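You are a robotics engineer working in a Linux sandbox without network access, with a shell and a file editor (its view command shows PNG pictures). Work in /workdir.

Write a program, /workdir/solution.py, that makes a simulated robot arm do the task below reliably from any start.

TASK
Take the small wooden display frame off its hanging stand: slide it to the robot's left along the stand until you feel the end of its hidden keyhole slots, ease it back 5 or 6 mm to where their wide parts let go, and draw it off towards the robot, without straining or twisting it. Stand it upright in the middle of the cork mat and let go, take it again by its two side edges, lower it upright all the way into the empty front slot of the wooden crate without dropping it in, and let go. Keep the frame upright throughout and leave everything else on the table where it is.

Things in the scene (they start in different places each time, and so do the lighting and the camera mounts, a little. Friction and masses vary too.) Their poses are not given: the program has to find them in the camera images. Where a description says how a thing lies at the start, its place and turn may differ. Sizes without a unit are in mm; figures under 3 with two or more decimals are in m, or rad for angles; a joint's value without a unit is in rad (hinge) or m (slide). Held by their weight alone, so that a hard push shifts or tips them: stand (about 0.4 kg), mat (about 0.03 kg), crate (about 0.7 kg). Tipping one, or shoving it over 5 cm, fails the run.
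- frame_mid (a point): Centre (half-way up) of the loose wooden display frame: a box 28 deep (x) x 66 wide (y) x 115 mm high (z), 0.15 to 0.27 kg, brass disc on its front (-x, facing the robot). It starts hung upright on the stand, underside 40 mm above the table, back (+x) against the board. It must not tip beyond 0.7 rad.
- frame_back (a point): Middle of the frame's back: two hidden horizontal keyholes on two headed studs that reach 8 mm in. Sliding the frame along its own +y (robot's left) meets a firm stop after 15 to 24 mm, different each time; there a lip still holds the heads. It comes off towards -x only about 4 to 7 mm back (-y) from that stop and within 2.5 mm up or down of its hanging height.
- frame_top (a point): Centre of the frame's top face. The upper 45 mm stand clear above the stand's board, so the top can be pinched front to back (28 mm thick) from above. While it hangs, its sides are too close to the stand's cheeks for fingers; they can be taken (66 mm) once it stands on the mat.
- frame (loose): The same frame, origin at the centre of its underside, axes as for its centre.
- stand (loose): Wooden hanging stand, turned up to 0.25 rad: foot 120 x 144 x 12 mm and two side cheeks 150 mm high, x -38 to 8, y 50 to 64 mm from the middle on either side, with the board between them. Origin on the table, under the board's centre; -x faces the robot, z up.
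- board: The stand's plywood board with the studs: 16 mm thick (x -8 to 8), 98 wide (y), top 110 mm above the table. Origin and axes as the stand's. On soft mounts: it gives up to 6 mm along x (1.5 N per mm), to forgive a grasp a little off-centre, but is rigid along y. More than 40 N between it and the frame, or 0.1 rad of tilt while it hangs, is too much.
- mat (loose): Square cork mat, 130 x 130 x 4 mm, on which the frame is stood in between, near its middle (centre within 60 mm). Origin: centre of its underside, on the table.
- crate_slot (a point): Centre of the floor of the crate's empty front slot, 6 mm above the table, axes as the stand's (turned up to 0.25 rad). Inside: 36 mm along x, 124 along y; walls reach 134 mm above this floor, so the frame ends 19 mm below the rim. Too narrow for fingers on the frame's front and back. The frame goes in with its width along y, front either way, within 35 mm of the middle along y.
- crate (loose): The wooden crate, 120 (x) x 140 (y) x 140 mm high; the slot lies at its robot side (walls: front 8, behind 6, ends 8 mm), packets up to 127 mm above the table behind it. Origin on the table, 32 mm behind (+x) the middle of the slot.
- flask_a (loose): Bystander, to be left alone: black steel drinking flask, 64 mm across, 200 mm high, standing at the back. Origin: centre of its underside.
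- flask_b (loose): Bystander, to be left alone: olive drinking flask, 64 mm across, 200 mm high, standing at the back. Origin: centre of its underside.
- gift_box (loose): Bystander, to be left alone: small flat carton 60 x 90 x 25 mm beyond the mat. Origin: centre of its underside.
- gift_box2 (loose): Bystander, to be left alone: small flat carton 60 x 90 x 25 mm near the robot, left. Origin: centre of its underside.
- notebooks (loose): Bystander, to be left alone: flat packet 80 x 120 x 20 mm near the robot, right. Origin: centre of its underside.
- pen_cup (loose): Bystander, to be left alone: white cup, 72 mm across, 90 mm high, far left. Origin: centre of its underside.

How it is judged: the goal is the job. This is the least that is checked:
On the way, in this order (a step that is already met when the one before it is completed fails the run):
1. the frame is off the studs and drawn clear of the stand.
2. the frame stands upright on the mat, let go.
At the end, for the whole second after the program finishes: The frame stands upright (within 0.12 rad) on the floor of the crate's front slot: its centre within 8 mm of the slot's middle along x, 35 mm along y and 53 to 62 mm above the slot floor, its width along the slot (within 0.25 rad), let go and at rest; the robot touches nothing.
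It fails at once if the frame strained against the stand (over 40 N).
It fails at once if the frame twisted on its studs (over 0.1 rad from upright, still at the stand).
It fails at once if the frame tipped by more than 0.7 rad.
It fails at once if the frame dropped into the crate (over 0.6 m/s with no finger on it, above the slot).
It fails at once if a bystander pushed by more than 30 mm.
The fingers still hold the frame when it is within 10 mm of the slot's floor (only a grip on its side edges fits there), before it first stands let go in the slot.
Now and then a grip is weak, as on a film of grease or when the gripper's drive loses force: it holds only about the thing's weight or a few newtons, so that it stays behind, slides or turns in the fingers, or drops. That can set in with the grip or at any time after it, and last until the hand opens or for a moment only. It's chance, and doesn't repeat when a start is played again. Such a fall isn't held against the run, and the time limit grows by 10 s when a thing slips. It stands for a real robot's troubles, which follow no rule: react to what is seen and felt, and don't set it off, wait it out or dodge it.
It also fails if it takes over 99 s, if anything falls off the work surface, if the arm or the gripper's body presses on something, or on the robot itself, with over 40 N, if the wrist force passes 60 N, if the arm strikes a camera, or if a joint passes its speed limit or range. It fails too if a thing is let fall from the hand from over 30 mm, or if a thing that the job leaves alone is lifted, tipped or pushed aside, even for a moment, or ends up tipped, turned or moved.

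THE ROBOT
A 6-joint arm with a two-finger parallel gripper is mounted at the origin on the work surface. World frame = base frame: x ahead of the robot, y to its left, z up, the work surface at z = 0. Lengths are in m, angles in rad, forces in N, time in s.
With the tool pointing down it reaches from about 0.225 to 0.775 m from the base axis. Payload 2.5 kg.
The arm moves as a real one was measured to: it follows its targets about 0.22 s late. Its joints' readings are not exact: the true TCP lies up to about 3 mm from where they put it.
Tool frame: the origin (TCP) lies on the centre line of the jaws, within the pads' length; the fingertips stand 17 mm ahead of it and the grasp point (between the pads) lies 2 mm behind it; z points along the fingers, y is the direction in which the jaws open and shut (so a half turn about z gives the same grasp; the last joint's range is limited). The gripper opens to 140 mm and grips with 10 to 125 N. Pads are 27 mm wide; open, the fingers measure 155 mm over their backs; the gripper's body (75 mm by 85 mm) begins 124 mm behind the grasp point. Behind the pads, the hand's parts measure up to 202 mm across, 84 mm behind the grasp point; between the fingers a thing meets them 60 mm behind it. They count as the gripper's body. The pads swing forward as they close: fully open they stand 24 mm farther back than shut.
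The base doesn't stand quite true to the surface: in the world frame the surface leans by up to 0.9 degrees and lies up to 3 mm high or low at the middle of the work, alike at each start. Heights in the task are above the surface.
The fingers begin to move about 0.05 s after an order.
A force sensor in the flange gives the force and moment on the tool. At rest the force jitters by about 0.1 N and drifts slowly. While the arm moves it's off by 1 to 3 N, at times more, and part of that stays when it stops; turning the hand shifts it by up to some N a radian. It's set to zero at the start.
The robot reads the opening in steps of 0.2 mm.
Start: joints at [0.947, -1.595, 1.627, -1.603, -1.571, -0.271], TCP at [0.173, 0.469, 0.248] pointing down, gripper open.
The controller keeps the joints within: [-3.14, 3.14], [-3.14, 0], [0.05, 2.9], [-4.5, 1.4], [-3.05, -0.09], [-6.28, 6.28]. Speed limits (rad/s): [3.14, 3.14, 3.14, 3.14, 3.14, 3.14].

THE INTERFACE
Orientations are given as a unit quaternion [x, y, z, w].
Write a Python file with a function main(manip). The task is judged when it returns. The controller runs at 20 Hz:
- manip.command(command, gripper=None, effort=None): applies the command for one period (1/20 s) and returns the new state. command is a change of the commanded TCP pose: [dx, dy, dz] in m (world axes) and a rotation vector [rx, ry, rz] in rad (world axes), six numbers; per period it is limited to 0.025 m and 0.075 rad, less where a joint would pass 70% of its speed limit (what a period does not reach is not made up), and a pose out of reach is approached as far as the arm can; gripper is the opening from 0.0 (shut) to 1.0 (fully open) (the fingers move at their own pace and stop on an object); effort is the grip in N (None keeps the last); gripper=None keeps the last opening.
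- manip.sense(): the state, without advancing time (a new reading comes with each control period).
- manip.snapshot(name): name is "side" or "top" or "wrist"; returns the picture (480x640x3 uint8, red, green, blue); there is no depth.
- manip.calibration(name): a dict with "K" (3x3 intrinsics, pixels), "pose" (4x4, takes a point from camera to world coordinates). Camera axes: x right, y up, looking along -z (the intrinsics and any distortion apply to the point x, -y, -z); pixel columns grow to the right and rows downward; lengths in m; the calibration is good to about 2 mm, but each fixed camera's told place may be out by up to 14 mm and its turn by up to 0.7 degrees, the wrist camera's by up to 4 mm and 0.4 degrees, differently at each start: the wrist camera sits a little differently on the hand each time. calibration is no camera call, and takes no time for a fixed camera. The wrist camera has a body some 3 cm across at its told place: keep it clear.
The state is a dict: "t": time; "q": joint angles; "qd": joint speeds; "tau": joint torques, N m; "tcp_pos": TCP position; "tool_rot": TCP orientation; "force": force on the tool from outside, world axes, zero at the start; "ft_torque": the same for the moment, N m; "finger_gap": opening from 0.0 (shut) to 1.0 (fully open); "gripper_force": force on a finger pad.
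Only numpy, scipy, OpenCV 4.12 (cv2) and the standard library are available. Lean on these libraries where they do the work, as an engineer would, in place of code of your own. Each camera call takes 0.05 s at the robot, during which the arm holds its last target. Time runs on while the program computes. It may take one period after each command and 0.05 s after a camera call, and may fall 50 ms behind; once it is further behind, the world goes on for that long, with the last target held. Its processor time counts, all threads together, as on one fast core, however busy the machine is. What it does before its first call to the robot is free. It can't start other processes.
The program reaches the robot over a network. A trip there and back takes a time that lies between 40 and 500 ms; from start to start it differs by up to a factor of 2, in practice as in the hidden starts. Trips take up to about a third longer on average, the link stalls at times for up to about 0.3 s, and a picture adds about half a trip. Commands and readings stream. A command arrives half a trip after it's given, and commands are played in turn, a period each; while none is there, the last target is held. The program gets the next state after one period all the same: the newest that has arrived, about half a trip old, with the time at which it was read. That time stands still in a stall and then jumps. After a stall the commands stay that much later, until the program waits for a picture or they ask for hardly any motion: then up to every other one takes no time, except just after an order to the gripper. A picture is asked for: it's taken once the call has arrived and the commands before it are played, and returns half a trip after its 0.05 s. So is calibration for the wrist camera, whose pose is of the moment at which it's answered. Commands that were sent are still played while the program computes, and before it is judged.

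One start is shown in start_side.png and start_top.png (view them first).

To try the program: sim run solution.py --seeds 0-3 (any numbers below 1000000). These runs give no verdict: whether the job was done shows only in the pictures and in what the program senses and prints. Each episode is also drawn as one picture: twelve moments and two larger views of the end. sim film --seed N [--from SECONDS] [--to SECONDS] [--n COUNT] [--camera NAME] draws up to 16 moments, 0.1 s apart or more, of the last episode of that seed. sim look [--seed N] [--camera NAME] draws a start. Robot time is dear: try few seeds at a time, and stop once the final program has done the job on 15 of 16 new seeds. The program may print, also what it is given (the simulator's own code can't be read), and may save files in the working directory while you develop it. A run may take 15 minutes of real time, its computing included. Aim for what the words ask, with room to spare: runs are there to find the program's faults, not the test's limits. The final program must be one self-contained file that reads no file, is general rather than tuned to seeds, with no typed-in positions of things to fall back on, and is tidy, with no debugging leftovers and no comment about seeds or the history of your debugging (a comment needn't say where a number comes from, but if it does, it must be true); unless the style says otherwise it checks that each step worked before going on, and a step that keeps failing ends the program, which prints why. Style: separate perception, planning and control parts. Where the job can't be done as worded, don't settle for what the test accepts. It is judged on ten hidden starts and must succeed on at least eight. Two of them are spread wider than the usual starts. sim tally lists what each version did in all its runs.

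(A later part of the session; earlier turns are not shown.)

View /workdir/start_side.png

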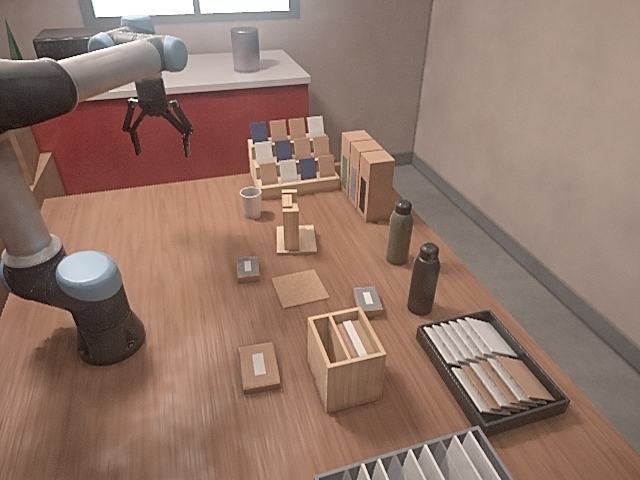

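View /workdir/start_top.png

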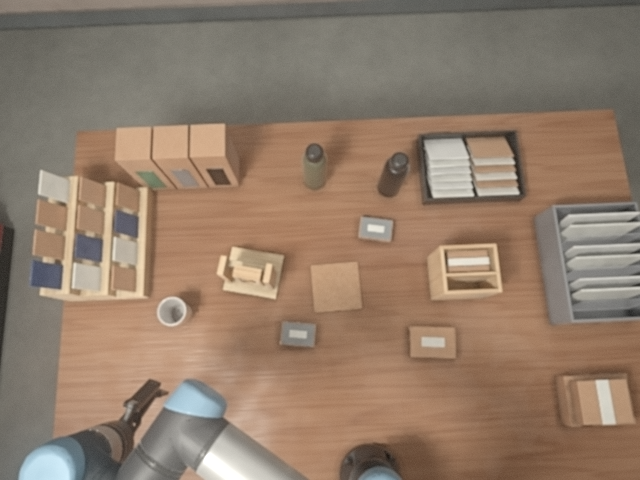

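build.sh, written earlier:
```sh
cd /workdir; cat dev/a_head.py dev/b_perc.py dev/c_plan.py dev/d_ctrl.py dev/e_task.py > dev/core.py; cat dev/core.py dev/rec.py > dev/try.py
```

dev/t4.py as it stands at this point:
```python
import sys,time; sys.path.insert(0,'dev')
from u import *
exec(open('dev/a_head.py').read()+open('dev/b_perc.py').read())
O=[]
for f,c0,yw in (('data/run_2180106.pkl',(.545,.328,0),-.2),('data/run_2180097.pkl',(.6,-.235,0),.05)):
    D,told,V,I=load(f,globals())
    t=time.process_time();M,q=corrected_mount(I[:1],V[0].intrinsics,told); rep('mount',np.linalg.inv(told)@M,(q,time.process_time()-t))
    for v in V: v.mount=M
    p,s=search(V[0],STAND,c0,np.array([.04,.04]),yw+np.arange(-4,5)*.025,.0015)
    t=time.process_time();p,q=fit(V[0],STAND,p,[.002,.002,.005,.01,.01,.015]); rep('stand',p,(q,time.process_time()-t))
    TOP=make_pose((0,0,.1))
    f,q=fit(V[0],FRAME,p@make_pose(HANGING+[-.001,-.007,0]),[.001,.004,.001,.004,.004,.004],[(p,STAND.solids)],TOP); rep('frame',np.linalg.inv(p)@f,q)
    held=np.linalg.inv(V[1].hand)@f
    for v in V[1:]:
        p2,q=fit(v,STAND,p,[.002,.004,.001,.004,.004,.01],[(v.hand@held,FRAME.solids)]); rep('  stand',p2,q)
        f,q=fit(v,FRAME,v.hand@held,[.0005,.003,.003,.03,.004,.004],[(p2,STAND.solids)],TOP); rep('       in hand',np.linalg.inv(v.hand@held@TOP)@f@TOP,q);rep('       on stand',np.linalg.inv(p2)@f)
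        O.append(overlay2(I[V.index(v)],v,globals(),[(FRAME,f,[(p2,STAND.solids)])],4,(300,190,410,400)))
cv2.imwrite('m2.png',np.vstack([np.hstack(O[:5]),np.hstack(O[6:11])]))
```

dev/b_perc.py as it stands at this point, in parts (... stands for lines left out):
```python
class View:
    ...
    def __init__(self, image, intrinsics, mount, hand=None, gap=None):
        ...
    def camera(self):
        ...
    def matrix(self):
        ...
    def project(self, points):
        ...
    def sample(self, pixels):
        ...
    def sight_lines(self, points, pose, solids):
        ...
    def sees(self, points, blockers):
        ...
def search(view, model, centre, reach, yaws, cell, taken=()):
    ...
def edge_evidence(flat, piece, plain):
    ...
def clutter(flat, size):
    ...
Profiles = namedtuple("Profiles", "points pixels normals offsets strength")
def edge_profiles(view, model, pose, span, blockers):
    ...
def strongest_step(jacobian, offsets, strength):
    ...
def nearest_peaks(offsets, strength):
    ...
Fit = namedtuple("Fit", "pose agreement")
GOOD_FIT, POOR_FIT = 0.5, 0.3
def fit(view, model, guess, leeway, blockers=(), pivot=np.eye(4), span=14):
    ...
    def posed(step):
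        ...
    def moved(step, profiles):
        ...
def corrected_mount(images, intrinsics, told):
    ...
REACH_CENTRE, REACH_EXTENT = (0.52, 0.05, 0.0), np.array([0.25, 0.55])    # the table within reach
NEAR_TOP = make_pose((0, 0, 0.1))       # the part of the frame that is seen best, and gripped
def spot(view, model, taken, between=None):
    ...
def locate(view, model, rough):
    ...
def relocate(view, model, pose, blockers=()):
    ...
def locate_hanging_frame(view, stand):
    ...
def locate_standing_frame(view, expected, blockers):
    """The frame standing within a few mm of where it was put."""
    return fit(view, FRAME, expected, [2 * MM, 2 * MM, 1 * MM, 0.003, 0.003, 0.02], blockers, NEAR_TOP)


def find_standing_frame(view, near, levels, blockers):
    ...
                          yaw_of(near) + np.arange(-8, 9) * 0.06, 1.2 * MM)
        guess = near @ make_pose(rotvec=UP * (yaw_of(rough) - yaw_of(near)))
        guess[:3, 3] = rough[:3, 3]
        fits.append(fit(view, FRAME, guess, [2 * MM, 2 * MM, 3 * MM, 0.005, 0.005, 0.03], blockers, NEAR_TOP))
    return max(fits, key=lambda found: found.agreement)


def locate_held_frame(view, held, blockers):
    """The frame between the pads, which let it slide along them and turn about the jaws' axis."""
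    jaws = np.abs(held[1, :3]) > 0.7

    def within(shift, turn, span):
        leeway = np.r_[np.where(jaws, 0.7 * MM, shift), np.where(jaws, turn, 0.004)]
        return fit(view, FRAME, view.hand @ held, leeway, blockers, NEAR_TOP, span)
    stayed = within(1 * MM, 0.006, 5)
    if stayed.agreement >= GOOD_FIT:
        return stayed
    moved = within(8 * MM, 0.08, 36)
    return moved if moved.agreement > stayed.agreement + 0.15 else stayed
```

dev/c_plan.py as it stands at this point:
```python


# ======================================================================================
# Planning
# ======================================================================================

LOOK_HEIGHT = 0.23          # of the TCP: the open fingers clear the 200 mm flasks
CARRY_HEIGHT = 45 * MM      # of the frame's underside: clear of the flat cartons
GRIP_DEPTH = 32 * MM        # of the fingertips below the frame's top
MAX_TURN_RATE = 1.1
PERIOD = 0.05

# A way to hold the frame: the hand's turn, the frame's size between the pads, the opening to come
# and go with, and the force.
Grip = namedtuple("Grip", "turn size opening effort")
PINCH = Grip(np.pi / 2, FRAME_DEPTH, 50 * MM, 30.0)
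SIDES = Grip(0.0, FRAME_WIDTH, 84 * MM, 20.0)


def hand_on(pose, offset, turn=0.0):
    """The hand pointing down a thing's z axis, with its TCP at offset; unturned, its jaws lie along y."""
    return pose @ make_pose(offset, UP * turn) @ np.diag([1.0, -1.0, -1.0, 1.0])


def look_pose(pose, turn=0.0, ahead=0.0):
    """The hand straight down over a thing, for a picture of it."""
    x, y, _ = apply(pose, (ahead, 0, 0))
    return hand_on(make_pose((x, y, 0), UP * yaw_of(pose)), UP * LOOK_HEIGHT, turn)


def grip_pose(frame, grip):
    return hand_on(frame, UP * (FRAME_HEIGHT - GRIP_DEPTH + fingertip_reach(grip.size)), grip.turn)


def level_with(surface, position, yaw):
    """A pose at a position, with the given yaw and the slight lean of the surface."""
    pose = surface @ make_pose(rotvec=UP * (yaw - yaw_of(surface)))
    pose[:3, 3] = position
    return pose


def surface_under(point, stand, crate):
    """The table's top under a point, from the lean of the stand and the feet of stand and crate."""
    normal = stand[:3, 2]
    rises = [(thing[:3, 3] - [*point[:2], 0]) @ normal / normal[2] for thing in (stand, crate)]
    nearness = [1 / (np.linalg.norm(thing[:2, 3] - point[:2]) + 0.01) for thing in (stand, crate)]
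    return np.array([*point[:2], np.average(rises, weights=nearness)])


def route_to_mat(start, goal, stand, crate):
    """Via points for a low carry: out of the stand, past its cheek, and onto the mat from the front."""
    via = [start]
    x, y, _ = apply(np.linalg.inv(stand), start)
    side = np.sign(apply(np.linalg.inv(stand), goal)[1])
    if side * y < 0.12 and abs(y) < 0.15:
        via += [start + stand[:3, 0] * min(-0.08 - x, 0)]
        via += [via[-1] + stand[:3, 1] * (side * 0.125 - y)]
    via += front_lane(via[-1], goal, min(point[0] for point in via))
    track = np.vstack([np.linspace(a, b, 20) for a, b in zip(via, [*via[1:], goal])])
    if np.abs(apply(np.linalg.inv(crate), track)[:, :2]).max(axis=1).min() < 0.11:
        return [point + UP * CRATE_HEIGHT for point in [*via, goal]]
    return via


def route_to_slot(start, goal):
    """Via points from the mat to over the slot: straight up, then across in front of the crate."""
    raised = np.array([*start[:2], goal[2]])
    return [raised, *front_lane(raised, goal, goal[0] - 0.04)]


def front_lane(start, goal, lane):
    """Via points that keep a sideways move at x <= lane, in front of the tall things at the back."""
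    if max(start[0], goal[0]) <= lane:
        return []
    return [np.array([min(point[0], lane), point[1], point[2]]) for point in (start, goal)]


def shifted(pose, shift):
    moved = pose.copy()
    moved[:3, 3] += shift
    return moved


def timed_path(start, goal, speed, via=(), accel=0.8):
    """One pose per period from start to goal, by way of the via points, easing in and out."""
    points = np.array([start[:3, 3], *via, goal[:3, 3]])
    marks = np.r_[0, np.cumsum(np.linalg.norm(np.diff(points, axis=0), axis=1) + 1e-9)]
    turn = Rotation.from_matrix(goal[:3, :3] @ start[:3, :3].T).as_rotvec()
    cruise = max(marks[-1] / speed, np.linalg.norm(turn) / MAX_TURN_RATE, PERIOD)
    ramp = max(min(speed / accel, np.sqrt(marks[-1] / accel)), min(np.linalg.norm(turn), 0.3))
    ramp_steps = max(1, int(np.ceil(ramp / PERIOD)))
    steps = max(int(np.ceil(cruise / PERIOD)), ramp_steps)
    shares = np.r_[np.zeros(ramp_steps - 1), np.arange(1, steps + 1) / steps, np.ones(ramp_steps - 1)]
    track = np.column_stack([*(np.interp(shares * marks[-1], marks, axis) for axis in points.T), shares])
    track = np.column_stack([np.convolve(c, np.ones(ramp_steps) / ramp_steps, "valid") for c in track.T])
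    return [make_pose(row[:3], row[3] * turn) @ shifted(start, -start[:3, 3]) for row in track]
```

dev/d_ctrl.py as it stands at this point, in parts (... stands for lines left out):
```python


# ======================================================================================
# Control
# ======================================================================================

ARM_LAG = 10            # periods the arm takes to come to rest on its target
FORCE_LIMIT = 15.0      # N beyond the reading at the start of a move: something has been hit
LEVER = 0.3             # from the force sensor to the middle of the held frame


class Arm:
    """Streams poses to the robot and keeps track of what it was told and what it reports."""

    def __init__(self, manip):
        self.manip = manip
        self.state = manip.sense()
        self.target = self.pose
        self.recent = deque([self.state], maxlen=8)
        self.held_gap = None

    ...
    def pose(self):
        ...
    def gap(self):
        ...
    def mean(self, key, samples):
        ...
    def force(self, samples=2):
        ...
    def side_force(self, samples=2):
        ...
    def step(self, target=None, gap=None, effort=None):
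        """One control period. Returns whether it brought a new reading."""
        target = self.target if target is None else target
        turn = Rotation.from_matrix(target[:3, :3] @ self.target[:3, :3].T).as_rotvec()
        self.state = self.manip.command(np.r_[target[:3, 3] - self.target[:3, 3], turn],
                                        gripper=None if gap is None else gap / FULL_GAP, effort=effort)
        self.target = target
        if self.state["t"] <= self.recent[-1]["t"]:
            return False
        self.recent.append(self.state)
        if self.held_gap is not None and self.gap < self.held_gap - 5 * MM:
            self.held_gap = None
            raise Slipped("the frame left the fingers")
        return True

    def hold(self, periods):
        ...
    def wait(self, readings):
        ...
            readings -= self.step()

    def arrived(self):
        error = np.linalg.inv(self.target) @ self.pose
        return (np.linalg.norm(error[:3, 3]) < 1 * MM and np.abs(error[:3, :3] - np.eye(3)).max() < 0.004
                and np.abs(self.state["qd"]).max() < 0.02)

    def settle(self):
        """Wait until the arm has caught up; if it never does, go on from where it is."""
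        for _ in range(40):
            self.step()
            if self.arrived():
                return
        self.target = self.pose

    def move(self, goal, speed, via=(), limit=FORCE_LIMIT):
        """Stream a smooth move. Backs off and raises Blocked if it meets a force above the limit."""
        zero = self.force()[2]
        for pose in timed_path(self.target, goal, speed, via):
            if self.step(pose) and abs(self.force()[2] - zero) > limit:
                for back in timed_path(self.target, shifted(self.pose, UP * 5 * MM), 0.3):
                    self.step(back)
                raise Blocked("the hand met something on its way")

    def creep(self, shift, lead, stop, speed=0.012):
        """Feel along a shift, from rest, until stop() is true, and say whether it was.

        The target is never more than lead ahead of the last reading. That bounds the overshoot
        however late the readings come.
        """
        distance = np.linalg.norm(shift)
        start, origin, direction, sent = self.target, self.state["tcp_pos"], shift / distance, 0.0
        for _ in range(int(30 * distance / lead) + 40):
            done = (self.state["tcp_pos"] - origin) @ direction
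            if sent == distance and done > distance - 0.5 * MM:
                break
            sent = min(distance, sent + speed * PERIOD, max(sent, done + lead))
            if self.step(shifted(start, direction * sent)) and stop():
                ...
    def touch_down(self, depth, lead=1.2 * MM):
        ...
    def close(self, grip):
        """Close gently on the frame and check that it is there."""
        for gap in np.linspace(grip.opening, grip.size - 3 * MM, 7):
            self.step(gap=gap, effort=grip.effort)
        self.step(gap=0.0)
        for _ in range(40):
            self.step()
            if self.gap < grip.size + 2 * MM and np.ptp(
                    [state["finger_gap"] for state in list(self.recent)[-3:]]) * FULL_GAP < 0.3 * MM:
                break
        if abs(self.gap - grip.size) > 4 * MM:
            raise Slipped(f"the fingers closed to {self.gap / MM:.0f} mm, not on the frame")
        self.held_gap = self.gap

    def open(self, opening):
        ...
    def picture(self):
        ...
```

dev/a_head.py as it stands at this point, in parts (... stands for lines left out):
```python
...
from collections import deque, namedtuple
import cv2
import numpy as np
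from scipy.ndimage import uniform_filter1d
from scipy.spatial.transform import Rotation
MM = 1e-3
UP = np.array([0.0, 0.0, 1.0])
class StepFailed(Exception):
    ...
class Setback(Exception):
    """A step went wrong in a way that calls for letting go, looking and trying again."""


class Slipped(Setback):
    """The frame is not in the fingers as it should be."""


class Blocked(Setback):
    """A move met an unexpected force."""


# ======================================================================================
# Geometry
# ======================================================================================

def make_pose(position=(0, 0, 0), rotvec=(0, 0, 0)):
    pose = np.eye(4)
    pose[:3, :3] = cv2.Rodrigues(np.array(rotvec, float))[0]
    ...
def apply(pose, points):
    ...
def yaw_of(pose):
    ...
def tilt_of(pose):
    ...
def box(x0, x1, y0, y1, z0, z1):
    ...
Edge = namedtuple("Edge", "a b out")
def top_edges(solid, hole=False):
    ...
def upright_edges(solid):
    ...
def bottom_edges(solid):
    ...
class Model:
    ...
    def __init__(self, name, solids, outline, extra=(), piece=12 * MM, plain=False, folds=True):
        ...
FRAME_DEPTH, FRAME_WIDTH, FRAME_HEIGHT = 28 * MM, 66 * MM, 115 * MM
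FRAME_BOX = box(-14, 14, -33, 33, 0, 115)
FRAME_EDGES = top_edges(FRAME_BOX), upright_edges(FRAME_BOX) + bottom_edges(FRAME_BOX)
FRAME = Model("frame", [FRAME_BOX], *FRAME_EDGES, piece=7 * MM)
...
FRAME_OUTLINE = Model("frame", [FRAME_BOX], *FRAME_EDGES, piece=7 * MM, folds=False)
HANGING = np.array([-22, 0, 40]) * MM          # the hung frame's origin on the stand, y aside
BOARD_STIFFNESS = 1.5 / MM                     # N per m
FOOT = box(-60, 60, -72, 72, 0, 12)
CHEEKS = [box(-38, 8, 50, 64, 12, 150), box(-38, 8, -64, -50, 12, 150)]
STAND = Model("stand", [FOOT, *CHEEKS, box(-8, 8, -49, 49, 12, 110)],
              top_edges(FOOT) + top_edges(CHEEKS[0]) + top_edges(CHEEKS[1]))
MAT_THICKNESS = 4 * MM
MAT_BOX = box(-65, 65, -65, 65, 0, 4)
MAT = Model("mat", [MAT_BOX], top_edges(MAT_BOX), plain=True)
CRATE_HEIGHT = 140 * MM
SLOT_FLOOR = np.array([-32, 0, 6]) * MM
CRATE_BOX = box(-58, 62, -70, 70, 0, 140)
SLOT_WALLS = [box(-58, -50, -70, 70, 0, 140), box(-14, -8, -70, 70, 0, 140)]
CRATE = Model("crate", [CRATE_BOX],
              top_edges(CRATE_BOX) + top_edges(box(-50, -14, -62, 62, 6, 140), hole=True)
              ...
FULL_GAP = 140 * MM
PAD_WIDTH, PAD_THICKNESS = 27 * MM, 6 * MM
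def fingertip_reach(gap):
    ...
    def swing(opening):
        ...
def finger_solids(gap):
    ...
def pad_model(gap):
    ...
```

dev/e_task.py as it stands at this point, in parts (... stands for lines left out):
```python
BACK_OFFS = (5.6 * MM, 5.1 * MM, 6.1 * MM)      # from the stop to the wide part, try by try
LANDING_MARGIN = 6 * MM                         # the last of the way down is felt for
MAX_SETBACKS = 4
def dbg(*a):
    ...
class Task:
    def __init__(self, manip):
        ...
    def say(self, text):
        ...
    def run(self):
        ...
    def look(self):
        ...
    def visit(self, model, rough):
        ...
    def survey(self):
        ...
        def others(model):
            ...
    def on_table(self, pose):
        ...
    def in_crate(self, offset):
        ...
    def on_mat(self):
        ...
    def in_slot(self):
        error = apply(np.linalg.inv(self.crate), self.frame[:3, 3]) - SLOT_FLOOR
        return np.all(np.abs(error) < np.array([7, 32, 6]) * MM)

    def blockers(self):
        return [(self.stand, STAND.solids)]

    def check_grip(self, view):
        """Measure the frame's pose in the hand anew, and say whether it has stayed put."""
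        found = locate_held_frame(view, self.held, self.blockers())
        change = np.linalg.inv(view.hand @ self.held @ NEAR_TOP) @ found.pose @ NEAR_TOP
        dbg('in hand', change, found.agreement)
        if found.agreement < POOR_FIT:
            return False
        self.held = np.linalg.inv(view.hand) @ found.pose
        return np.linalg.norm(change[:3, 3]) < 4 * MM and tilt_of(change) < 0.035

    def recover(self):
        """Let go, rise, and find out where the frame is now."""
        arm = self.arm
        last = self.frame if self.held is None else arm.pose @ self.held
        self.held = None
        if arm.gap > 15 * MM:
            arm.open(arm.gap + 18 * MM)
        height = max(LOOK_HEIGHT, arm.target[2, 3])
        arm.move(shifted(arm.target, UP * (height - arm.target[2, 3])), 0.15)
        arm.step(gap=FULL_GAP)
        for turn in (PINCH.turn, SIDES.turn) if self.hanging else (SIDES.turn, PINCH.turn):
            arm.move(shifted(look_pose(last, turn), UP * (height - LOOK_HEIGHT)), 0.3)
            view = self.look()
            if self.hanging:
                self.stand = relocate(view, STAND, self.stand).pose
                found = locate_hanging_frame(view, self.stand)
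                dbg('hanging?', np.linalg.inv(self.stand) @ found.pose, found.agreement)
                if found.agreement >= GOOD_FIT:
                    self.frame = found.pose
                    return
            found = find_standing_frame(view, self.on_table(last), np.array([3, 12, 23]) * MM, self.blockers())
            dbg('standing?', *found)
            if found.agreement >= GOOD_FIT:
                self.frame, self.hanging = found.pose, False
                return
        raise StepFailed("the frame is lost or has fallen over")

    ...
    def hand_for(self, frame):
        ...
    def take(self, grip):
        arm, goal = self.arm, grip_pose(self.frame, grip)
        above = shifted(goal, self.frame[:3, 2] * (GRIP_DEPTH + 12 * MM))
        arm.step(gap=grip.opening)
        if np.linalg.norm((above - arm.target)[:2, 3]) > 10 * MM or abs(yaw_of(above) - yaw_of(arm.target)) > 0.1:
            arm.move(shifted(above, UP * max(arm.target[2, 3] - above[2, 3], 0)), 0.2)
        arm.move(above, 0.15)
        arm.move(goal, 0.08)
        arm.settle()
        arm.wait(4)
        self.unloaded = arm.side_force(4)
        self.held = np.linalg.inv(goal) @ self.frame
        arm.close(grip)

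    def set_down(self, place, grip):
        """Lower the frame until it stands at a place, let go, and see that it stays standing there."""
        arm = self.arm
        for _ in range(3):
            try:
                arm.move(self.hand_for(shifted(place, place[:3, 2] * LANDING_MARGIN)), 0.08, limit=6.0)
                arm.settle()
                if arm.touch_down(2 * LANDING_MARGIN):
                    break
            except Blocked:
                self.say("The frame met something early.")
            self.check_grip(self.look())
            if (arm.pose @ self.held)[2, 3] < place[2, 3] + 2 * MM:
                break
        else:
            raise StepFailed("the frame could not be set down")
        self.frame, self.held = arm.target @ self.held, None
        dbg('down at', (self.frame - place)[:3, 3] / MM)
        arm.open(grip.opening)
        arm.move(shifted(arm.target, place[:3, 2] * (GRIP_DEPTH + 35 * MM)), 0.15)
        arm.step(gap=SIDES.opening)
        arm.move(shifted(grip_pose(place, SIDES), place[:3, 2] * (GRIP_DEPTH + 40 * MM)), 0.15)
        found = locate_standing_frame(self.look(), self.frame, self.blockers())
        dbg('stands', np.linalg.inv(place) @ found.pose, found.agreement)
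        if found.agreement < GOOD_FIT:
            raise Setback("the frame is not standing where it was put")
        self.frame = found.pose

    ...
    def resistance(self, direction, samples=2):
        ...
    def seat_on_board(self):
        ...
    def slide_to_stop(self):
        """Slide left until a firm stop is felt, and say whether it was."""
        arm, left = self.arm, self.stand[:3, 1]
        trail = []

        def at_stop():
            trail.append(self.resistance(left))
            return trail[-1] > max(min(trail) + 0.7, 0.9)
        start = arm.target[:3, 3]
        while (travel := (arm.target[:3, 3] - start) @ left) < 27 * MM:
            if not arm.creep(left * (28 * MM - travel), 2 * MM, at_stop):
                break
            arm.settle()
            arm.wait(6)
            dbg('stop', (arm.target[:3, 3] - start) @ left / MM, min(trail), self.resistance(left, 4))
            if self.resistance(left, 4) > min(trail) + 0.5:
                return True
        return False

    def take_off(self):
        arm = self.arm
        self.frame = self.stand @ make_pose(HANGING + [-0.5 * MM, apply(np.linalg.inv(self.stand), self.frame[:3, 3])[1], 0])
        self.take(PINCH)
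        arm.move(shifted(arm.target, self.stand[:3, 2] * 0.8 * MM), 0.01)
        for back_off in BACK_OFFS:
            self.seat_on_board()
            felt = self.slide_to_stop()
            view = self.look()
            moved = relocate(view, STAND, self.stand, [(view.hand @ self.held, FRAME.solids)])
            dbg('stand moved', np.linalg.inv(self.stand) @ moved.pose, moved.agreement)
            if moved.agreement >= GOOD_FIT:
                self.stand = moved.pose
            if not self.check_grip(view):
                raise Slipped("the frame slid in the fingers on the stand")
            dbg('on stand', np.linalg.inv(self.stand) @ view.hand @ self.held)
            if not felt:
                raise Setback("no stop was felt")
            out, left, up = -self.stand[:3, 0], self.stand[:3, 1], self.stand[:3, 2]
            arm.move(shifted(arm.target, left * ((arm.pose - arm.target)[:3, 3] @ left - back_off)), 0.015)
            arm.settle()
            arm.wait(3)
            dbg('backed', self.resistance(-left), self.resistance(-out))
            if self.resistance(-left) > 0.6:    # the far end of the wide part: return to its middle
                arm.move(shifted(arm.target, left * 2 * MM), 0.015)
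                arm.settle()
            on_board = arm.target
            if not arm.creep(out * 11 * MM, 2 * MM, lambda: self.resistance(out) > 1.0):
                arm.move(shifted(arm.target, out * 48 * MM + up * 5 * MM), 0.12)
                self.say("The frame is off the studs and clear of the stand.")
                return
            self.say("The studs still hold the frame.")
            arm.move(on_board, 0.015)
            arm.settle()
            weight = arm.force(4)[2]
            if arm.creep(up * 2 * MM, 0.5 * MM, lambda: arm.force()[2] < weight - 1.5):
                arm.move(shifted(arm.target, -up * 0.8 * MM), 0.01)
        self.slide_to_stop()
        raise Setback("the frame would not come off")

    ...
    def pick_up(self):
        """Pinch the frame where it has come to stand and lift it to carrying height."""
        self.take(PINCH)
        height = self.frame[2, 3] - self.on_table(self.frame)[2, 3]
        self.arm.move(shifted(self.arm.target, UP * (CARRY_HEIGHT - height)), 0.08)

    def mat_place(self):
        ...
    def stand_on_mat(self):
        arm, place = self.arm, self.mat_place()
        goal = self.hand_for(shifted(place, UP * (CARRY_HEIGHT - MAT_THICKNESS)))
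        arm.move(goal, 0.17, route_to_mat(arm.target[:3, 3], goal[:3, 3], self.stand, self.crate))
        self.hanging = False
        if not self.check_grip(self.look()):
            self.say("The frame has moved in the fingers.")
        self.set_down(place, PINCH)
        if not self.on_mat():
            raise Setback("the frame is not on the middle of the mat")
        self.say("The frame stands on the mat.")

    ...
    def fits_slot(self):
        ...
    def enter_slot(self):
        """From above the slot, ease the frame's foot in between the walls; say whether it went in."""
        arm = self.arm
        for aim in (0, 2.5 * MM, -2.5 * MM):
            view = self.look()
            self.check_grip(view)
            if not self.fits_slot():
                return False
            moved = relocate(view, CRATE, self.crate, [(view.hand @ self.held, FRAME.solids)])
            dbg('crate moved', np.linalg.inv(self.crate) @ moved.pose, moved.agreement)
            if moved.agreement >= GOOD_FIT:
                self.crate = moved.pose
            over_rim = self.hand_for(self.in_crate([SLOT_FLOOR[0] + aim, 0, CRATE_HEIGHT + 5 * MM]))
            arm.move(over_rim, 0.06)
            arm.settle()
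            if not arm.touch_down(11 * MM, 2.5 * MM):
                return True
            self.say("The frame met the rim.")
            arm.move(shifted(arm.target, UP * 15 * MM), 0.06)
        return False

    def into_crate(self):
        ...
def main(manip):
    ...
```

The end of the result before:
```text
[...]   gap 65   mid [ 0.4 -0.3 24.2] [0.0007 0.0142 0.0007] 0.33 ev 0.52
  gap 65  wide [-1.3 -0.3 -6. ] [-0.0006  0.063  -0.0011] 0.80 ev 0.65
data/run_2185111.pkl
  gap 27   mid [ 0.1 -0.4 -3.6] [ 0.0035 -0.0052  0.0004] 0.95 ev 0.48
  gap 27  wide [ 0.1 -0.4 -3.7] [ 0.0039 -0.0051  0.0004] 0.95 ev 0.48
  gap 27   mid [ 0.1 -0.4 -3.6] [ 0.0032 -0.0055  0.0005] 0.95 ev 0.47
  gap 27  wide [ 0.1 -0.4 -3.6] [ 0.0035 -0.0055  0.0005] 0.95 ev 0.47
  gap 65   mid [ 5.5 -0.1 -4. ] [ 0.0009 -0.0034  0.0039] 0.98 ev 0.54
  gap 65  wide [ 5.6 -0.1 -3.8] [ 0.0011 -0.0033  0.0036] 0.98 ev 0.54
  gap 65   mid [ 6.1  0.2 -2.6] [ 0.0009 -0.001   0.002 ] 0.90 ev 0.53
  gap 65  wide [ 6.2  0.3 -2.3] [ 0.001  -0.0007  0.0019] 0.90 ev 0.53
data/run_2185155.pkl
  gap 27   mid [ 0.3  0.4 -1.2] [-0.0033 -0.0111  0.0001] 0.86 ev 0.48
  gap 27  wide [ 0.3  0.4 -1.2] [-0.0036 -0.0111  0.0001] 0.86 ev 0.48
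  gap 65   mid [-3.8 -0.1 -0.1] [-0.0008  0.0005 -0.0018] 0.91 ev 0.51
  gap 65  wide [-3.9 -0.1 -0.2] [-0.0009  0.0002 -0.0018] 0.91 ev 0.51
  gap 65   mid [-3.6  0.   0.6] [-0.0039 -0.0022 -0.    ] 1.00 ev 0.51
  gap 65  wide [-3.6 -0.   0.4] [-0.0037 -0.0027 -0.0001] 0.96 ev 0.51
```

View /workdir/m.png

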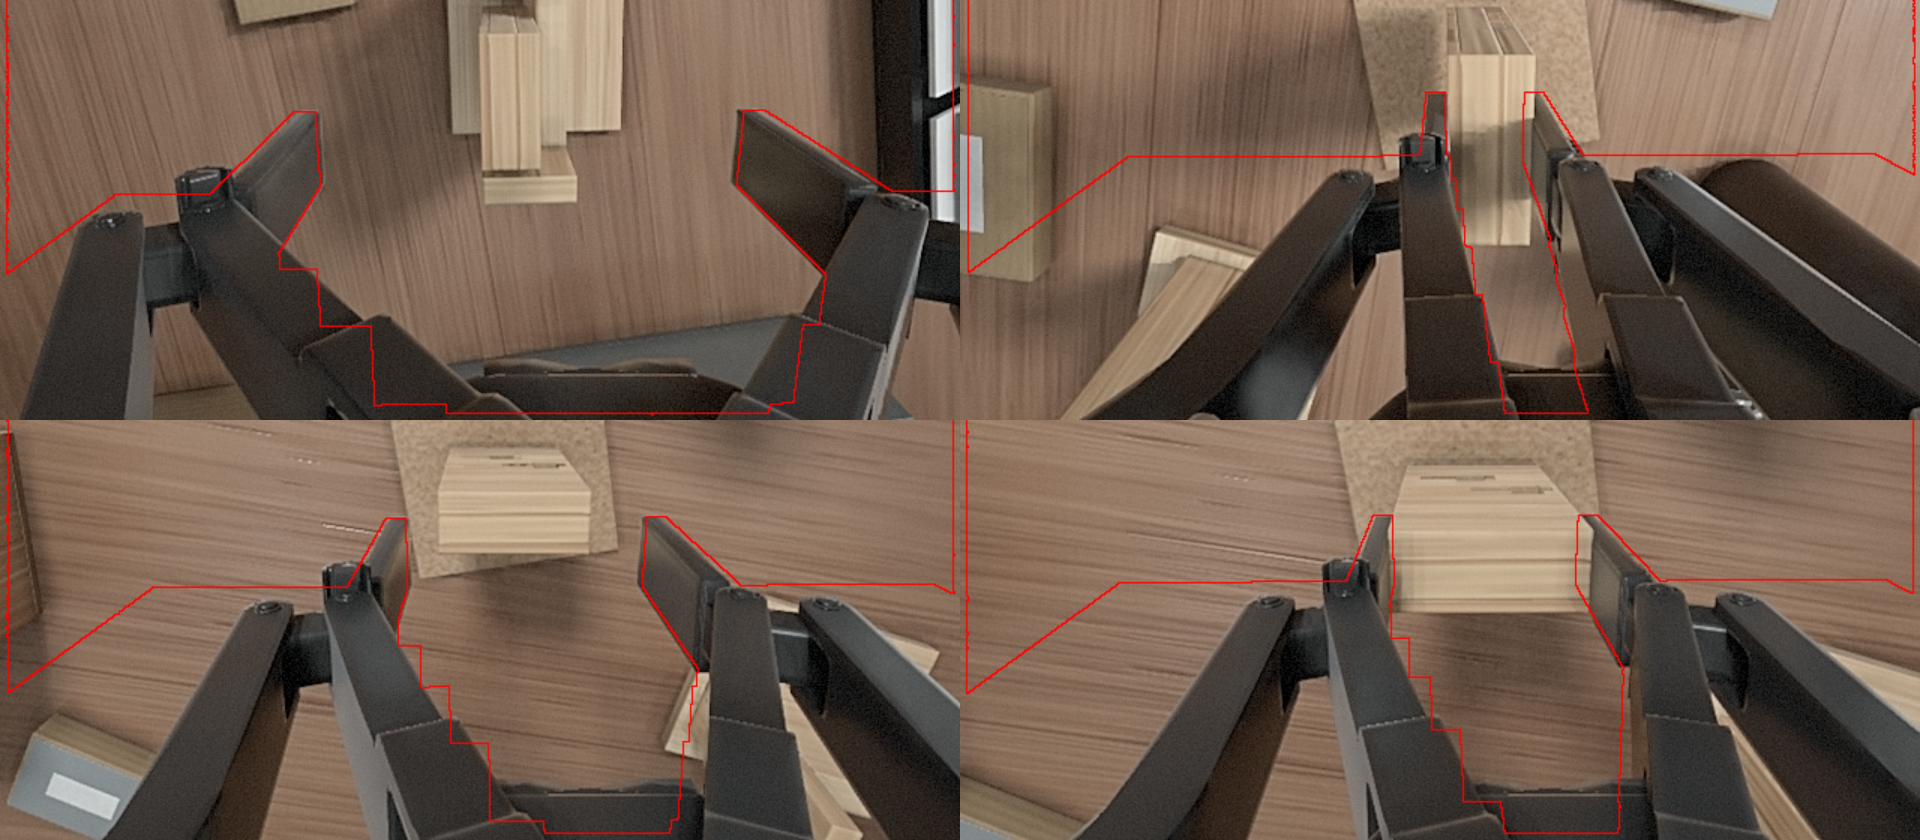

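```bash
cd /workdir; python3 - <<'E'
def sub(s,a,b):
    assert a in s,a
    return s.replace(a,b)
s=open('dev/b_perc.py').read()
s=s[:s.index("def locate_held_frame")]+'''def locate_held_frame(view, held, blockers, on_studs):
    """The frame between the pads, which let it slide along them and turn about the jaws' axis."""
    jaws = np.abs(held[1, :3]) > 0.7

    def within(model, shift, sink, turn):
        leeway = np.r_[np.where(jaws, 0.7 * MM, [shift, shift, sink]), np.where(jaws, turn, 0.004)]
        return fit(view, model, view.hand @ held, leeway, blockers, NEAR_TOP, span=34)
    if on_studs:
        return within(FRAME_OUTLINE, 5 * MM, 1 * MM, 0.003)
    upright = within(FRAME, 2 * MM, 9 * MM, 0.01)
    if upright.agreement > 0.65:
        return upright
    turned = within(FRAME, 6 * MM, 9 * MM, 0.08)
    return turned if turned.agreement > upright.agreement + 0.15 else upright
'''
s=sub(s,"expected, [2 * MM, 2 * MM, 1 * MM, 0.003, 0.003, 0.02], blockers, NEAR_TOP)","expected, [1.5 * MM, 2 * MM, 1.5 * MM, 0.003, 0.003, 0.015], blockers, NEAR_TOP)")
open('dev/b_perc.py','w').write(s)

s=open('dev/c_plan.py').read()
s=sub(s,"GRIP_DEPTH = 32 * MM        # of the fingertips below the frame's top\n","")
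a=s.index("# A way to hold");b=s.index("def hand_on")
s=s[:a]+'''# A way to hold the frame: the hand's turn, the frame's size between the pads, the opening to come
# and go with, how far the fingertips reach below the top, and the force. The force is so low that
# the frame would slide in the fingers before a push on it could strain the wrist.
Grip = namedtuple("Grip", "turn size opening depth effort")
PINCH = Grip(np.pi / 2, FRAME_DEPTH, 50 * MM, 34 * MM, 16.0)
SIDES = Grip(0.0, FRAME_WIDTH, 84 * MM, 34 * MM, 14.0)


'''+s[b:]
s=sub(s,"FRAME_HEIGHT - GRIP_DEPTH","FRAME_HEIGHT - grip.depth")
open('dev/c_plan.py','w').write(s)

s=open('dev/d_ctrl.py').read()
s=sub(s,"FORCE_LIMIT = 15.0      # N beyond the reading at the start of a move: something has been hit\n","")
s=sub(s,'''        self.held_gap = None

''','''        self.gripping = None        # the opening and the pad force, while the frame is held
        self.wavered = False        # the pad force has dipped, as it does when the frame slides

''')
s=sub(s,'''        if self.held_gap is not None and self.gap < self.held_gap - 5 * MM:
            self.held_gap = None
            raise Slipped("the frame left the fingers")
        return True
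''','''        if self.gripping is not None:
            gap, force = self.gripping
            self.wavered |= self.state["gripper_force"] < force - 0.9
            if self.gap < gap - 5 * MM:
                self.gripping = None
                raise Slipped("the frame left the fingers")
        return True
''')
a=s.index("    def settle");b=s.index("    def creep")
s=s[:a]+'''    def settle(self):
        """Wait until the arm has caught up; if it never does, go on from where it is."""
        for _ in range(40):
            self.step()
            if self.arrived():
                return
        self.target = self.pose

    def move(self, goal, speed, via=()):
        for pose in timed_path(self.target, goal, speed, via):
            self.step(pose)

    def descend(self, goal, speed=0.08, limit=6.0):
        """Move down and come to rest. On meeting something, back off from it and return False."""
        zero, path = self.force(4)[2], deque(timed_path(self.target, goal, speed))
        for _ in range(len(path) + 40):
            self.step(path.popleft() if path else goal)
            if self.force()[2] - zero > limit:
                self.move(shifted(self.pose, UP * 5 * MM), 0.3)
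                self.settle()
                return False
            if not path and self.arrived():
                break
        return True

'''+s[b:]
s=sub(s,"        self.held_gap = self.gap\n","        self.gripping = self.gap, self.state[\"gripper_force\"]\n        self.wavered = self.state[\"gripper_force\"] < 0.7 * grip.effort\n")
s=sub(s,"        self.held_gap = None\n","        self.gripping = None\n")
open('dev/d_ctrl.py','w').write(s)

s=open('dev/a_head.py').read()
s=sub(s,'''

class Blocked(Setback):
    """A move met an unexpected force."""
''','')
open('dev/a_head.py','w').write(s)

s=open('dev/e_task.py').read()
s=sub(s,"np.array([7, 32, 6]) * MM","np.array([9, 32, 8]) * MM")
s=sub(s,"return [(self.stand, STAND.solids)]","return [(self.stand, STAND.solids), (self.crate, SLOT_WALLS)]")
a=s.index("    def check_grip");b=s.index("    def recover")
s=s[:a]+'''    def check_grip(self, view):
        """Measure the frame's pose in the hand anew, and say whether it has stayed put."""
        found = locate_held_frame(view, self.held, self.blockers(), self.hanging)
        change = np.linalg.inv(view.hand @ self.held @ NEAR_TOP) @ found.pose @ NEAR_TOP
        dbg('in hand', change, found.agreement, self.arm.wavered)
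        if found.agreement < POOR_FIT:
            return False
        if not self.hanging:
            self.held = np.linalg.inv(view.hand) @ found.pose
        return (np.linalg.norm(change[:2, 3]) < 4 * MM and abs(change[2, 3]) < 6 * MM
                and tilt_of(change) < 0.035 and not self.arm.wavered)

'''+s[b:]
s=sub(s,'''                self.stand = relocate(view, STAND, self.stand).pose
''','''                self.follow_stand(view)
''')
s=sub(s,'''    def recover(self):''','''    def follow_stand(self, view, blockers=()):
        moved = relocate(view, STAND, self.stand, blockers)
        dbg('stand moved', np.linalg.inv(self.stand) @ moved.pose, moved.agreement)
        if moved.agreement >= GOOD_FIT:
            self.stand = moved.pose

    def recover(self):''')
s=sub(s,'''            moved = relocate(view, STAND, self.stand, [(view.hand @ self.held, FRAME.solids)])
            dbg('stand moved', np.linalg.inv(self.stand) @ moved.pose, moved.agreement)
            if moved.agreement >= GOOD_FIT:
                self.stand = moved.pose
''','''            self.follow_stand(view, [(view.hand @ self.held, FRAME.solids)])
''')
s=sub(s,"(GRIP_DEPTH + 12 * MM)","(grip.depth + 12 * MM)")
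s=sub(s,'''        arm.move(goal, 0.08)
        arm.settle()
''','''        arm.hold(ARM_LAG // 2)
        if not arm.descend(goal, 0.06):
            raise Setback("the fingers met something on their way down")
''')
a=s.index("        for _ in range(3):\n            try:");b=s.index("        self.frame, self.held = arm.target")
s=s[:a]+'''
        def height():
            return (arm.target @ self.held)[2, 3] - place[2, 3]
        for _ in range(3):
            arm.descend(self.hand_for(shifted(place, place[:3, 2] * LANDING_MARGIN)))
            if not arm.touch_down(2 * LANDING_MARGIN) or height() > 5 * MM:
                self.check_grip(self.look())
            if height() < 5 * MM:
                break
        else:
            raise StepFailed("the frame could not be set down")
'''+s[b:]
s=sub(s,"(GRIP_DEPTH + 35 * MM)","(grip.depth + 30 * MM)")
s=sub(s,"(GRIP_DEPTH + 40 * MM)","(SIDES.depth + 40 * MM)")
s=sub(s,'''        if found.agreement < GOOD_FIT:
            raise Setback("the frame is not standing''','''        if found.agreement < POOR_FIT:
            raise Setback("the frame is not standing''')
s=sub(s,"< 27 * MM:","< 29 * MM:");s=sub(s,"(28 * MM - travel)","(30 * MM - travel)")
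s=sub(s,'''            self.seat_on_board()
''','''            self.seat_on_board()
            if arm.wavered:
                raise Slipped("the grip on the frame's top is not sound")
''')
s=sub(s,'''                arm.move(shifted(arm.target, out * 48''','''                self.hanging = False
                arm.move(shifted(arm.target, out * 48''')
s=sub(s,'''        self.hanging = False
        if not self.check_grip''','''        if not self.check_grip''')
s=sub(s,'''        self.take(PINCH)
        height =''','''        x, y, _ = apply(np.linalg.inv(self.stand), self.frame[:3, 3])
        beside_board = abs(x) < 50 * MM and abs(y) < 70 * MM
        self.take(PINCH._replace(depth=13 * MM) if beside_board else PINCH)
        height =''')
s=sub(s,'''        arm = self.arm
        self.take(SIDES)
''','''        arm = self.arm
        if self.in_slot():      # it has slid in: keep the pads clear of the walls, and seat it by hand
            y = apply(np.linalg.inv(self.crate), self.frame[:3, 3])[1]
            self.frame = self.in_crate(SLOT_FLOOR + [0, y, 0])
        self.take(SIDES)
''')
s=sub(s,'''            arm.move(over_rim, 0.06)
            arm.settle()
            if not arm.touch_down(11 * MM, 2.5 * MM):''','''            if arm.descend(over_rim, 0.05) and not arm.touch_down(11 * MM, 2.5 * MM):''')
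open('dev/e_task.py','w').write(s)
E
sh dev/build.sh; sim run dev/try.py --seeds 10-17 | grep -v drawn
```

```text
seed 10: ran (9.64 s, 0.48 s of it while the program computed)
  peaks (forces smoothed over 0.04 s; joint_speed as a share of its limit): {'wrist_N': 1.06, 'joint_speed': 0.38}
  printed:
           mount [ 1.6  1.  -0.2][ 0.001  -0.0022 -0.006 ] 0.00
    Stopped: the wrist camera does not see the fingertips where they should be.
    end t=8.3 /workdir/data/run_2192568.pkl
seed 11: stopped at 86.98 s: the force at the wrist passed 60 N (86.98 s, 1.57 s of it while the program computed)
  peaks (forces smoothed over 0.04 s; joint_speed as a share of its limit): {'wrist_N': 60.09, 'joint_speed': 0.47}
  printed:
           mount [-1.6  2.4 -0. ][0.0025 0.0025 0.0017] 1.00
           crate [ 435.2 -340.6    3.5][-0.0012  0.0037 -0.179 ] 0.86
           mat [477.6  24.   -4.7][ 0.0001 -0.002  -0.1497] 1.00
           stand [434.1 210.2  -0.5][-0.0087 -0.0055 -0.2268] 0.96
           hanging [-22.9 -10.6  40. ][ 0.0002 -0.0057  0.0024] 0.55
    [  8.2 s] Found the stand with the frame, the mat and the crate.
           board -0.02
           board 0.82
           stop 29.81 -0.23 1.50
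           stand moved [ 0.4 -0.1 -0.8][0.002  0.0001 0.0006] 0.89
           in hand [-0.9 -1.7 -0.4][-0.0003 -0.0025  0.003 ] 0.67 True
    [ 18.7 s] Setback: the frame slid in the fingers on the stand.
           stand moved [-0.1  0.3  0.7][ 0.0008  0.0008 -0.0004] 0.96
           hanging? [-23.2  16.4  40. ][-0.0001 -0.0004 -0.0001] 0.94
           board -0.08
           board 0.75
           stop 2.21 -0.01 1.38
           stand moved [ 0.5  1.7 -0.5][ 0.0016 -0.0003 -0.0008] 0.90
           in hand [-0.6 -0.1 -0.7][-0.0001 -0.0039  0.0024] 0.67 False
           on stand [-22.5  16.7  41.1][-0.0021  0.0008  0.0007]
           backed 0.31 0.28
    [ 27.4 s] The studs still hold the frame.
           board 1.04
           board 1.04
           stop 7.29 -0.06 1.11
           stand moved [-0.5  1.6 -0.2][ 0.0005 -0.0004 -0.0024] 0.95
           in hand [-0.6 -0.1 -0.8][-0.0001 -0.0043  0.0025] 0.67 False
           on stand [-22.5  16.6  43.2][-0.0027  0.0013  0.0032]
           backed 0.04 0.19
    [ 33.6 s] The studs still hold the frame.
           board 0.73
           board 0.73
           stand moved [-0.2 -2.4  0.4][ 0.0002 -0.0001 -0.0111] 0.33
           in hand [-0.6 -0.3 -0.9][-0.0017 -0.0026  0.0019] 0.86 False
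           on stand [-22.9  41.4  43.3][-0.0027  0.0017  0.0032]
    [ 41.6 s] Setback: no stop was felt.
           stand moved [-0.3 11.   0.7][-0.0005 -0.0009 -0.0151] 0.30
           hanging? [-23.9  -3.2  40. ][ 0.0001 -0.0024 -0.0036] 0.50
           board 0.15
           board 0.76
           stop 2.51 0.21 1.59
           stand moved [-0.2  5.   0.6][ 0.0002  0.0009 -0.0155] 0.29
           in hand [-0.3  0.   0. ][-0.     -0.0005  0.0005] 0.33 False
           on stand [-22.2  -0.9  40.6][-0.0006  0.0005 -0.0001]
           backed 0.67 0.35
    [ 51.1 s] The studs still hold the frame.
           board 1.38
           board 1.38
           stop 5.58 0.23 1.35
           stand moved [-0.9  6.7  0.7][ 0.0002  0.0006 -0.0178] 0.28
           in hand [-0.3  1.1 -0.2][-0.     -0.0006  0.0014] 0.33 False
           on stand [-22.9   0.8  42.5][-0.0007  0.0007 -0.0001]
           backed 0.41 0.36
    [ 56.9 s] The studs still hold the frame.
           board 0.55
           board 0.55
           stop 6.47 0.32 1.34
           stand moved [-1.1  8.   0.7][ 0.0003 -0.001  -0.0068] 0.35
           in hand [-0.3  1.4 -0. ][-0.0001 -0.0005  0.0012] 0.57 False
           on stand [-23.1   2.   42.7][-0.0007  0.0007 -0.    ]
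           backed -0.06 0.36
    [ 62.0 s] The studs still hold the frame.
           stop 7.82 0.15 1.27
    [ 64.8 s] Setback: the frame would not come off.
           stand moved [-1.4  8.7  1.4][ 0.      0.0005 -0.0086] 0.20
           hanging? [-24.8   2.2  40. ][ 0.      0.0007 -0.0012] 0.33
           standing? [467.7 270.1  10.5][-0.0034 -0.0027 -0.2381] 0.43
           stand moved [-1.6  7.4  0.8][-0.0003 -0.0001 -0.0093] 0.08
           hanging? [-24.7   1.4  40. ][ 0.0003 -0.0002  0.0022] 0.47
           standing? [418.8 266.5  27.5][-0.0033 -0.0047 -0.2662] 0.69
           in hand [-0.9  0.6 12. ][-0.0157 -0.0039  0.0022] 0.72 True
    [ 78.0 s] The frame has moved in the fingers.
           in hand [ 0.9 -2.5  7.3][-0.1279 -0.0049 -0.0023] 0.78 True
seed 12: ran (46.13 s, 0.78 s of it while the program computed)
  peaks (forces smoothed over 0.04 s; joint_speed as a share of its limit): {'wrist_N': 16.37, 'joint_speed': 0.59}
  printed:
           mount [ 0.3 -0.9 -5.3][0.0003 0.001  0.0038] 0.50
           crate [456.8 420.2  -4.7][-0.0014 -0.0051 -0.1841] 0.97
           mat [472.7  39.5  -4.3][-0.0014 -0.0018  0.1793] 1.00
           stand [ 464.8 -213.2    3.3][-0.0051  0.0046 -0.149 ] 1.00
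           hanging [-22.2 -14.   40. ][ 0.0009 -0.0137  0.0017] 0.92
    [  7.7 s] Found the stand with the frame, the mat and the crate.
           board -0.04
           board 0.82
           stop 27.47 -0.04 1.43
           stand moved [ 1.   1.7 -0.7][-0.0001 -0.0003 -0.0018] 0.86
           in hand [ 0.5 -0.3 -1.7][-0.     -0.0106  0.0024] 1.00 False
           on stand [-22.8  11.6  41.4][-0.      0.0007  0.0017]
           backed -0.08 0.09
    [ 20.9 s] The frame is off the studs and clear of the stand.
           in hand [ 0.6 -0.6 -2.4][ 0.005  -0.0104 -0.0003] 0.89 False
           down at [ 0.0279  0.0293 -1.4512]
           stands [-2.6  1.6 -1. ][-0.0001  0.0001 -0.0008] 0.86
    [ 29.8 s] The frame stands on the mat.
           in hand [ 0.2 -0.8 -0.7][-0.0024  0.0001  0.0015] 0.79 False
           in hand [0.4 0.3 0.7][-0.0038 -0.0031  0.0017] 0.93 False
           crate moved [-0.2  0.2  0.4][-0.0001  0.0001  0.0002] 0.98
           down at [0.0279 0.0293 0.0615]
           stands [-0.8  1.   1.6][-0.0001 -0.0001  0.0045] 1.00
    [ 44.8 s] The frame stands in the crate's front slot.
    end t=44.8 /workdir/data/run_2193160.pkl
seed 13: ran (47.36 s, 0.78 s of it while the program computed)
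  peaks (forces smoothed over 0.04 s; joint_speed as a share of its limit): {'wrist_N': 15.02, 'joint_speed': 0.53}
  printed:
           mount [-2.1  0.3 -3.9][0.0016 0.0035 0.0018] 1.00
           crate [571.3 261.4  -2.7][-0.0048 -0.0047 -0.2413] 0.98
           mat [535.  -61.2  -3.5][-0.0054 -0.0064 -0.0879] 1.00
           stand [ 516.5 -312.7    4.3][-0.0043  0.0005 -0.1114] 0.92
           hanging [-23.4 -11.1  40. ][ 0.0005 -0.0003  0.0002] 0.67
    [  8.0 s] Found the stand with the frame, the mat and the crate.
           board 0.16
           board 0.75
           stop 25.00 -0.15 1.68
           stand moved [ 0.5  1.7 -0.3][ 0.0029 -0.0001 -0.0011] 0.77
           in hand [-0.  -0.6 -0.3][ 0.0001 -0.0027 -0.0012] 0.67 False
           on stand [-22.5  12.2  40.9][-0.0031  0.0005  0.0009]
           backed 0.14 0.29
    [ 21.4 s] The frame is off the studs and clear of the stand.
           in hand [ 0.1 -0.9 -1.1][ 0.0038 -0.0031 -0.0003] 0.87 False
           down at [ 0.0019  0.0082 -0.4793]
           stands [0.2 0.7 0.1][-0.0001 -0.0021 -0.0046] 0.71
    [ 30.6 s] The frame stands on the mat.
           in hand [ 0.1  0.1 -0.2][-0.0006 -0.0012  0.0007] 0.80 False
           in hand [0.2 0.2 0.5][-0.0026 -0.002   0.001 ] 0.67 False
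           crate moved [-0.1  0.3  0.1][ 0.     -0.0002  0.0013] 1.00
           down at [0.0019 0.0082 1.4081]
           stands [-1.1  0.3  0.9][-0.0001 -0.0007  0.0025] 0.90
    [ 46.0 s] The frame stands in the crate's front slot.
    end t=46.0 /workdir/data/run_2193209.pkl
seed 14: ran (46.58 s, 0.86 s of it while the program computed)
  peaks (forces smoothed over 0.04 s; joint_speed as a share of its limit): {'wrist_N': 15.68, 'joint_speed': 0.48}
  printed:
           mount [-0.8  1.2 -2.6][0.0014 0.001  0.0013] 0.50
           crate [573.1 209.5  -2. ][-0.0005 -0.0017  0.1161] 0.99
           mat [ 559.5 -105.    -3.3][-0.0002 -0.002  -0.4769] 1.00
           stand [ 560.5 -359.7    4.3][-0.0068  0.0066  0.1895] 0.99
           hanging [-24.  -7.  40.][ 0.      0.0006 -0.0007] 0.92
    [  7.7 s] Found the stand with the frame, the mat and the crate.
           board 0.03
           board 0.82
           stop 20.85 -0.16 1.37
           stand moved [ 0.8  1.7 -0.3][ 0.0014  0.0006 -0.0048] 0.94
           in hand [ 0.2 -0.3 -0.4][-0.0002 -0.0009  0.0011] 0.67 False
           on stand [-22.6  12.   40.9][-0.0015 -0.0003  0.0048]
           backed 0.05 0.23
    [ 20.6 s] The frame is off the studs and clear of the stand.
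           in hand [ 1.  -1.1 -2.5][ 0.001 -0.016  0.004] 0.96 False
           down at [ 0.0403  0.0362 -2.0718]
           stands [-3.9  1.7 -0.9][0.0001 0.0018 0.0028] 0.64
    [ 30.0 s] The frame stands on the mat.
           in hand [ 0.2 -0.5  0.1][ 0.0001 -0.0006  0.0015] 0.57 False
           in hand [ 0.1 -0.1 -0.2][-0.0044 -0.0094 -0.0013] 0.72 False
           crate moved [-0.1  0.5  0.2][-0.     -0.0001  0.0003] 0.88
           down at [ 0.0403  0.0362 -0.534 ]
           stands [-0.5  0.9  0.1][-0.     -0.     -0.0013] 0.99
    [ 45.2 s] The frame stands in the crate's front slot.
    end t=45.2 /workdir/data/run_2193450.pkl
seed 15: ran (50.55 s, 0.8 s of it while the program computed)
  peaks (forces smoothed over 0.04 s; joint_speed as a share of its limit): {'wrist_N': 15.95, 'joint_speed': 0.41}
  printed:
           mount [ 3.  -0.1 -4.7][ 0.0009 -0.0009  0.0048] 0.50
           crate [ 466.1 -247.5    2.4][-0.0012  0.0024 -0.0668] 1.00
           mat [639.7  36.5  -5.7][0.0011 0.001  0.3537] 0.99
           stand [473.8 378.1  -2.6][-0.0112  0.0033 -0.2158] 0.92
           hanging [-23.4  -6.8  40. ][-0.0015  0.0011  0.0025] 0.84
    [  8.5 s] Found the stand with the frame, the mat and the crate.
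           board -0.15
           board 0.73
           stop 20.78 0.04 2.02
           stand moved [ 1.1  2.2 -0.5][ 0.0009 -0.0005 -0.0025] 0.89
           in hand [ 0.1  0.6 -0.6][-0.      0.0014 -0.0006] 0.90 False
           on stand [-22.8  11.4  41. ][-0.0018  0.001   0.0025]
           backed -0.00 0.14
    [ 21.8 s] The frame is off the studs and clear of the stand.
           in hand [ 0.2  0.5 -1.3][-0.0041  0.0015  0.0001] 0.89 False
           down at [0.023  0.0602 0.318 ]
           stands [-1.1  2.   0.2][ 0.     -0.0002  0.0032] 0.75
    [ 32.7 s] The frame stands on the mat.
           in hand [ 0.4 -0.5 -0.9][-0.      0.0012  0.0018] 0.83 False
           in hand [-0.  -0.  -0.3][-0.0015 -0.001  -0.0001] 0.98 False
           crate moved [-0.2  0.5  0.1][0.     0.0001 0.0009] 0.90
           down at [ 0.023   0.0602 -1.0131]
           stands [0.2 0.8 0.6][-0.0002  0.     -0.0037] 1.00
    [ 49.2 s] The frame stands in the crate's front slot.
    end t=49.2 /workdir/data/run_2194074.pkl
seed 16: ran (45.23 s, 0.53 s of it while the program computed)
  peaks (forces smoothed over 0.04 s; joint_speed as a share of its limit): {'wrist_N': 21.79, 'joint_speed': 0.5}
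  printed:
           mount [ 0.4  2.  -3.5][0.002  0.0021 0.0052] 0.50
           crate [535.9 328.5  -3. ][-0.0021 -0.0004  0.1872] 0.97
           mat [439.8 -46.5  -5.8][-0.0045 -0.0051 -0.079 ] 0.99
           stand [ 541.6 -282.8    3.9][-0.0081  0.0014 -0.0643] 0.99
           hanging [-22.  -12.1  40. ][ 0.0001 -0.0125 -0.0003] 0.83
    [  7.0 s] Found the stand with the frame, the mat and the crate.
           board 0.01
           board 0.71
           stop 25.84 -0.18 1.79
           stand moved [ 0.7  1.8 -0.2][ 0.0011 -0.0006 -0.0026] 0.95
           in hand [ 0.3 -0.1 -0.7][ 0.     -0.0088  0.0021] 0.96 False
           on stand [-22.6  11.8  40.9][-0.0013  0.001   0.0025]
           backed 0.10 0.31
    [ 20.9 s] The frame is off the studs and clear of the stand.
           in hand [ 0.3 -0.3 -1.3][-0.0006 -0.0082 -0.0011] 0.88 False
           down at [ 0.0059  0.0421 -0.8635]
           stands [-1.8  1.1 -0.7][0.0001 0.0017 0.0008] 0.78
    [ 29.6 s] The frame stands on the mat.
           in hand [ 0.3 -0.2 -0. ][0.0033 0.0083 0.001 ] 0.91 False
           in hand [ 0.4 -0.   0.9][-0.0035 -0.006   0.0024] 0.89 False
           crate moved [ 0.   0.1 -0.1][ 0.0001 -0.      0.0014] 0.91
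           down at [0.0059 0.0421 4.1609]
           stands [-0.4  0.4  2.6][ 0.0001  0.0001 -0.0022] 0.92
    [ 43.9 s] The frame stands in the crate's front slot.
    end t=43.9 /workdir/data/run_2194030.pkl
seed 17: ran (50.68 s, 1.0 s of it while the program computed)
  peaks (forces smoothed over 0.04 s; joint_speed as a share of its limit): {'wrist_N': 14.19, 'joint_speed': 0.44}
  printed:
           mount [ 0.3 -1.6 -5.6][0.0006 0.0028 0.0035] 1.00
           crate [ 477.7 -334.9    2.9][-0.0072 -0.0015  0.0628] 1.00
           mat [612.4 -15.1  -3.4][-0.0054 -0.0027  0.0213] 1.00
           stand [520.3 230.9  -0.7][-0.0082 -0.0006 -0.058 ] 0.88
           hanging [-22.6 -11.2  39.9][ 0.0001 -0.0079 -0.0005] 0.56
    [  8.9 s] Found the stand with the frame, the mat and the crate.
           board -0.14
           board 0.65
           stop 25.45 -0.08 1.38
           stand moved [ 1.1  1.4 -1.1][ 0.002   0.0003 -0.0019] 0.89
           in hand [-0.1 -0.9 -1. ][ 0.0003 -0.0091 -0.0016] 0.67 False
           on stand [-22.7  12.6  41.6][-0.0025  0.0003  0.0019]
           backed 0.01 0.11
    [ 23.3 s] The frame is off the studs and clear of the stand.
           in hand [-0.1 -0.9 -1.8][ 0.0018 -0.0053 -0.0005] 0.61 False
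           down at [-0.0009  0.0371 -0.6946]
           stands [-0.8  1.3 -2.5][ 0.     -0.0015 -0.0042] 0.74
    [ 33.2 s] The frame stands on the mat.
           in hand [0.7 0.2 1.2][0.0002 0.0024 0.0012] 0.80 False
           in hand [0.1 0.  0.2][-0.0003 -0.0023  0.0013] 0.85 False
           crate moved [0.  0.3 0.2][ 0.0001 -0.      0.0003] 0.98
           down at [-0.0009  0.0371  0.4001]
           stands [-0.2  0.4  1.2][-0.0001 -0.0001  0.0004] 0.85
    [ 49.2 s] The frame stands in the crate's front slot.
    end t=49.2 /workdir/data/run_2194357.pkl
8 run
```

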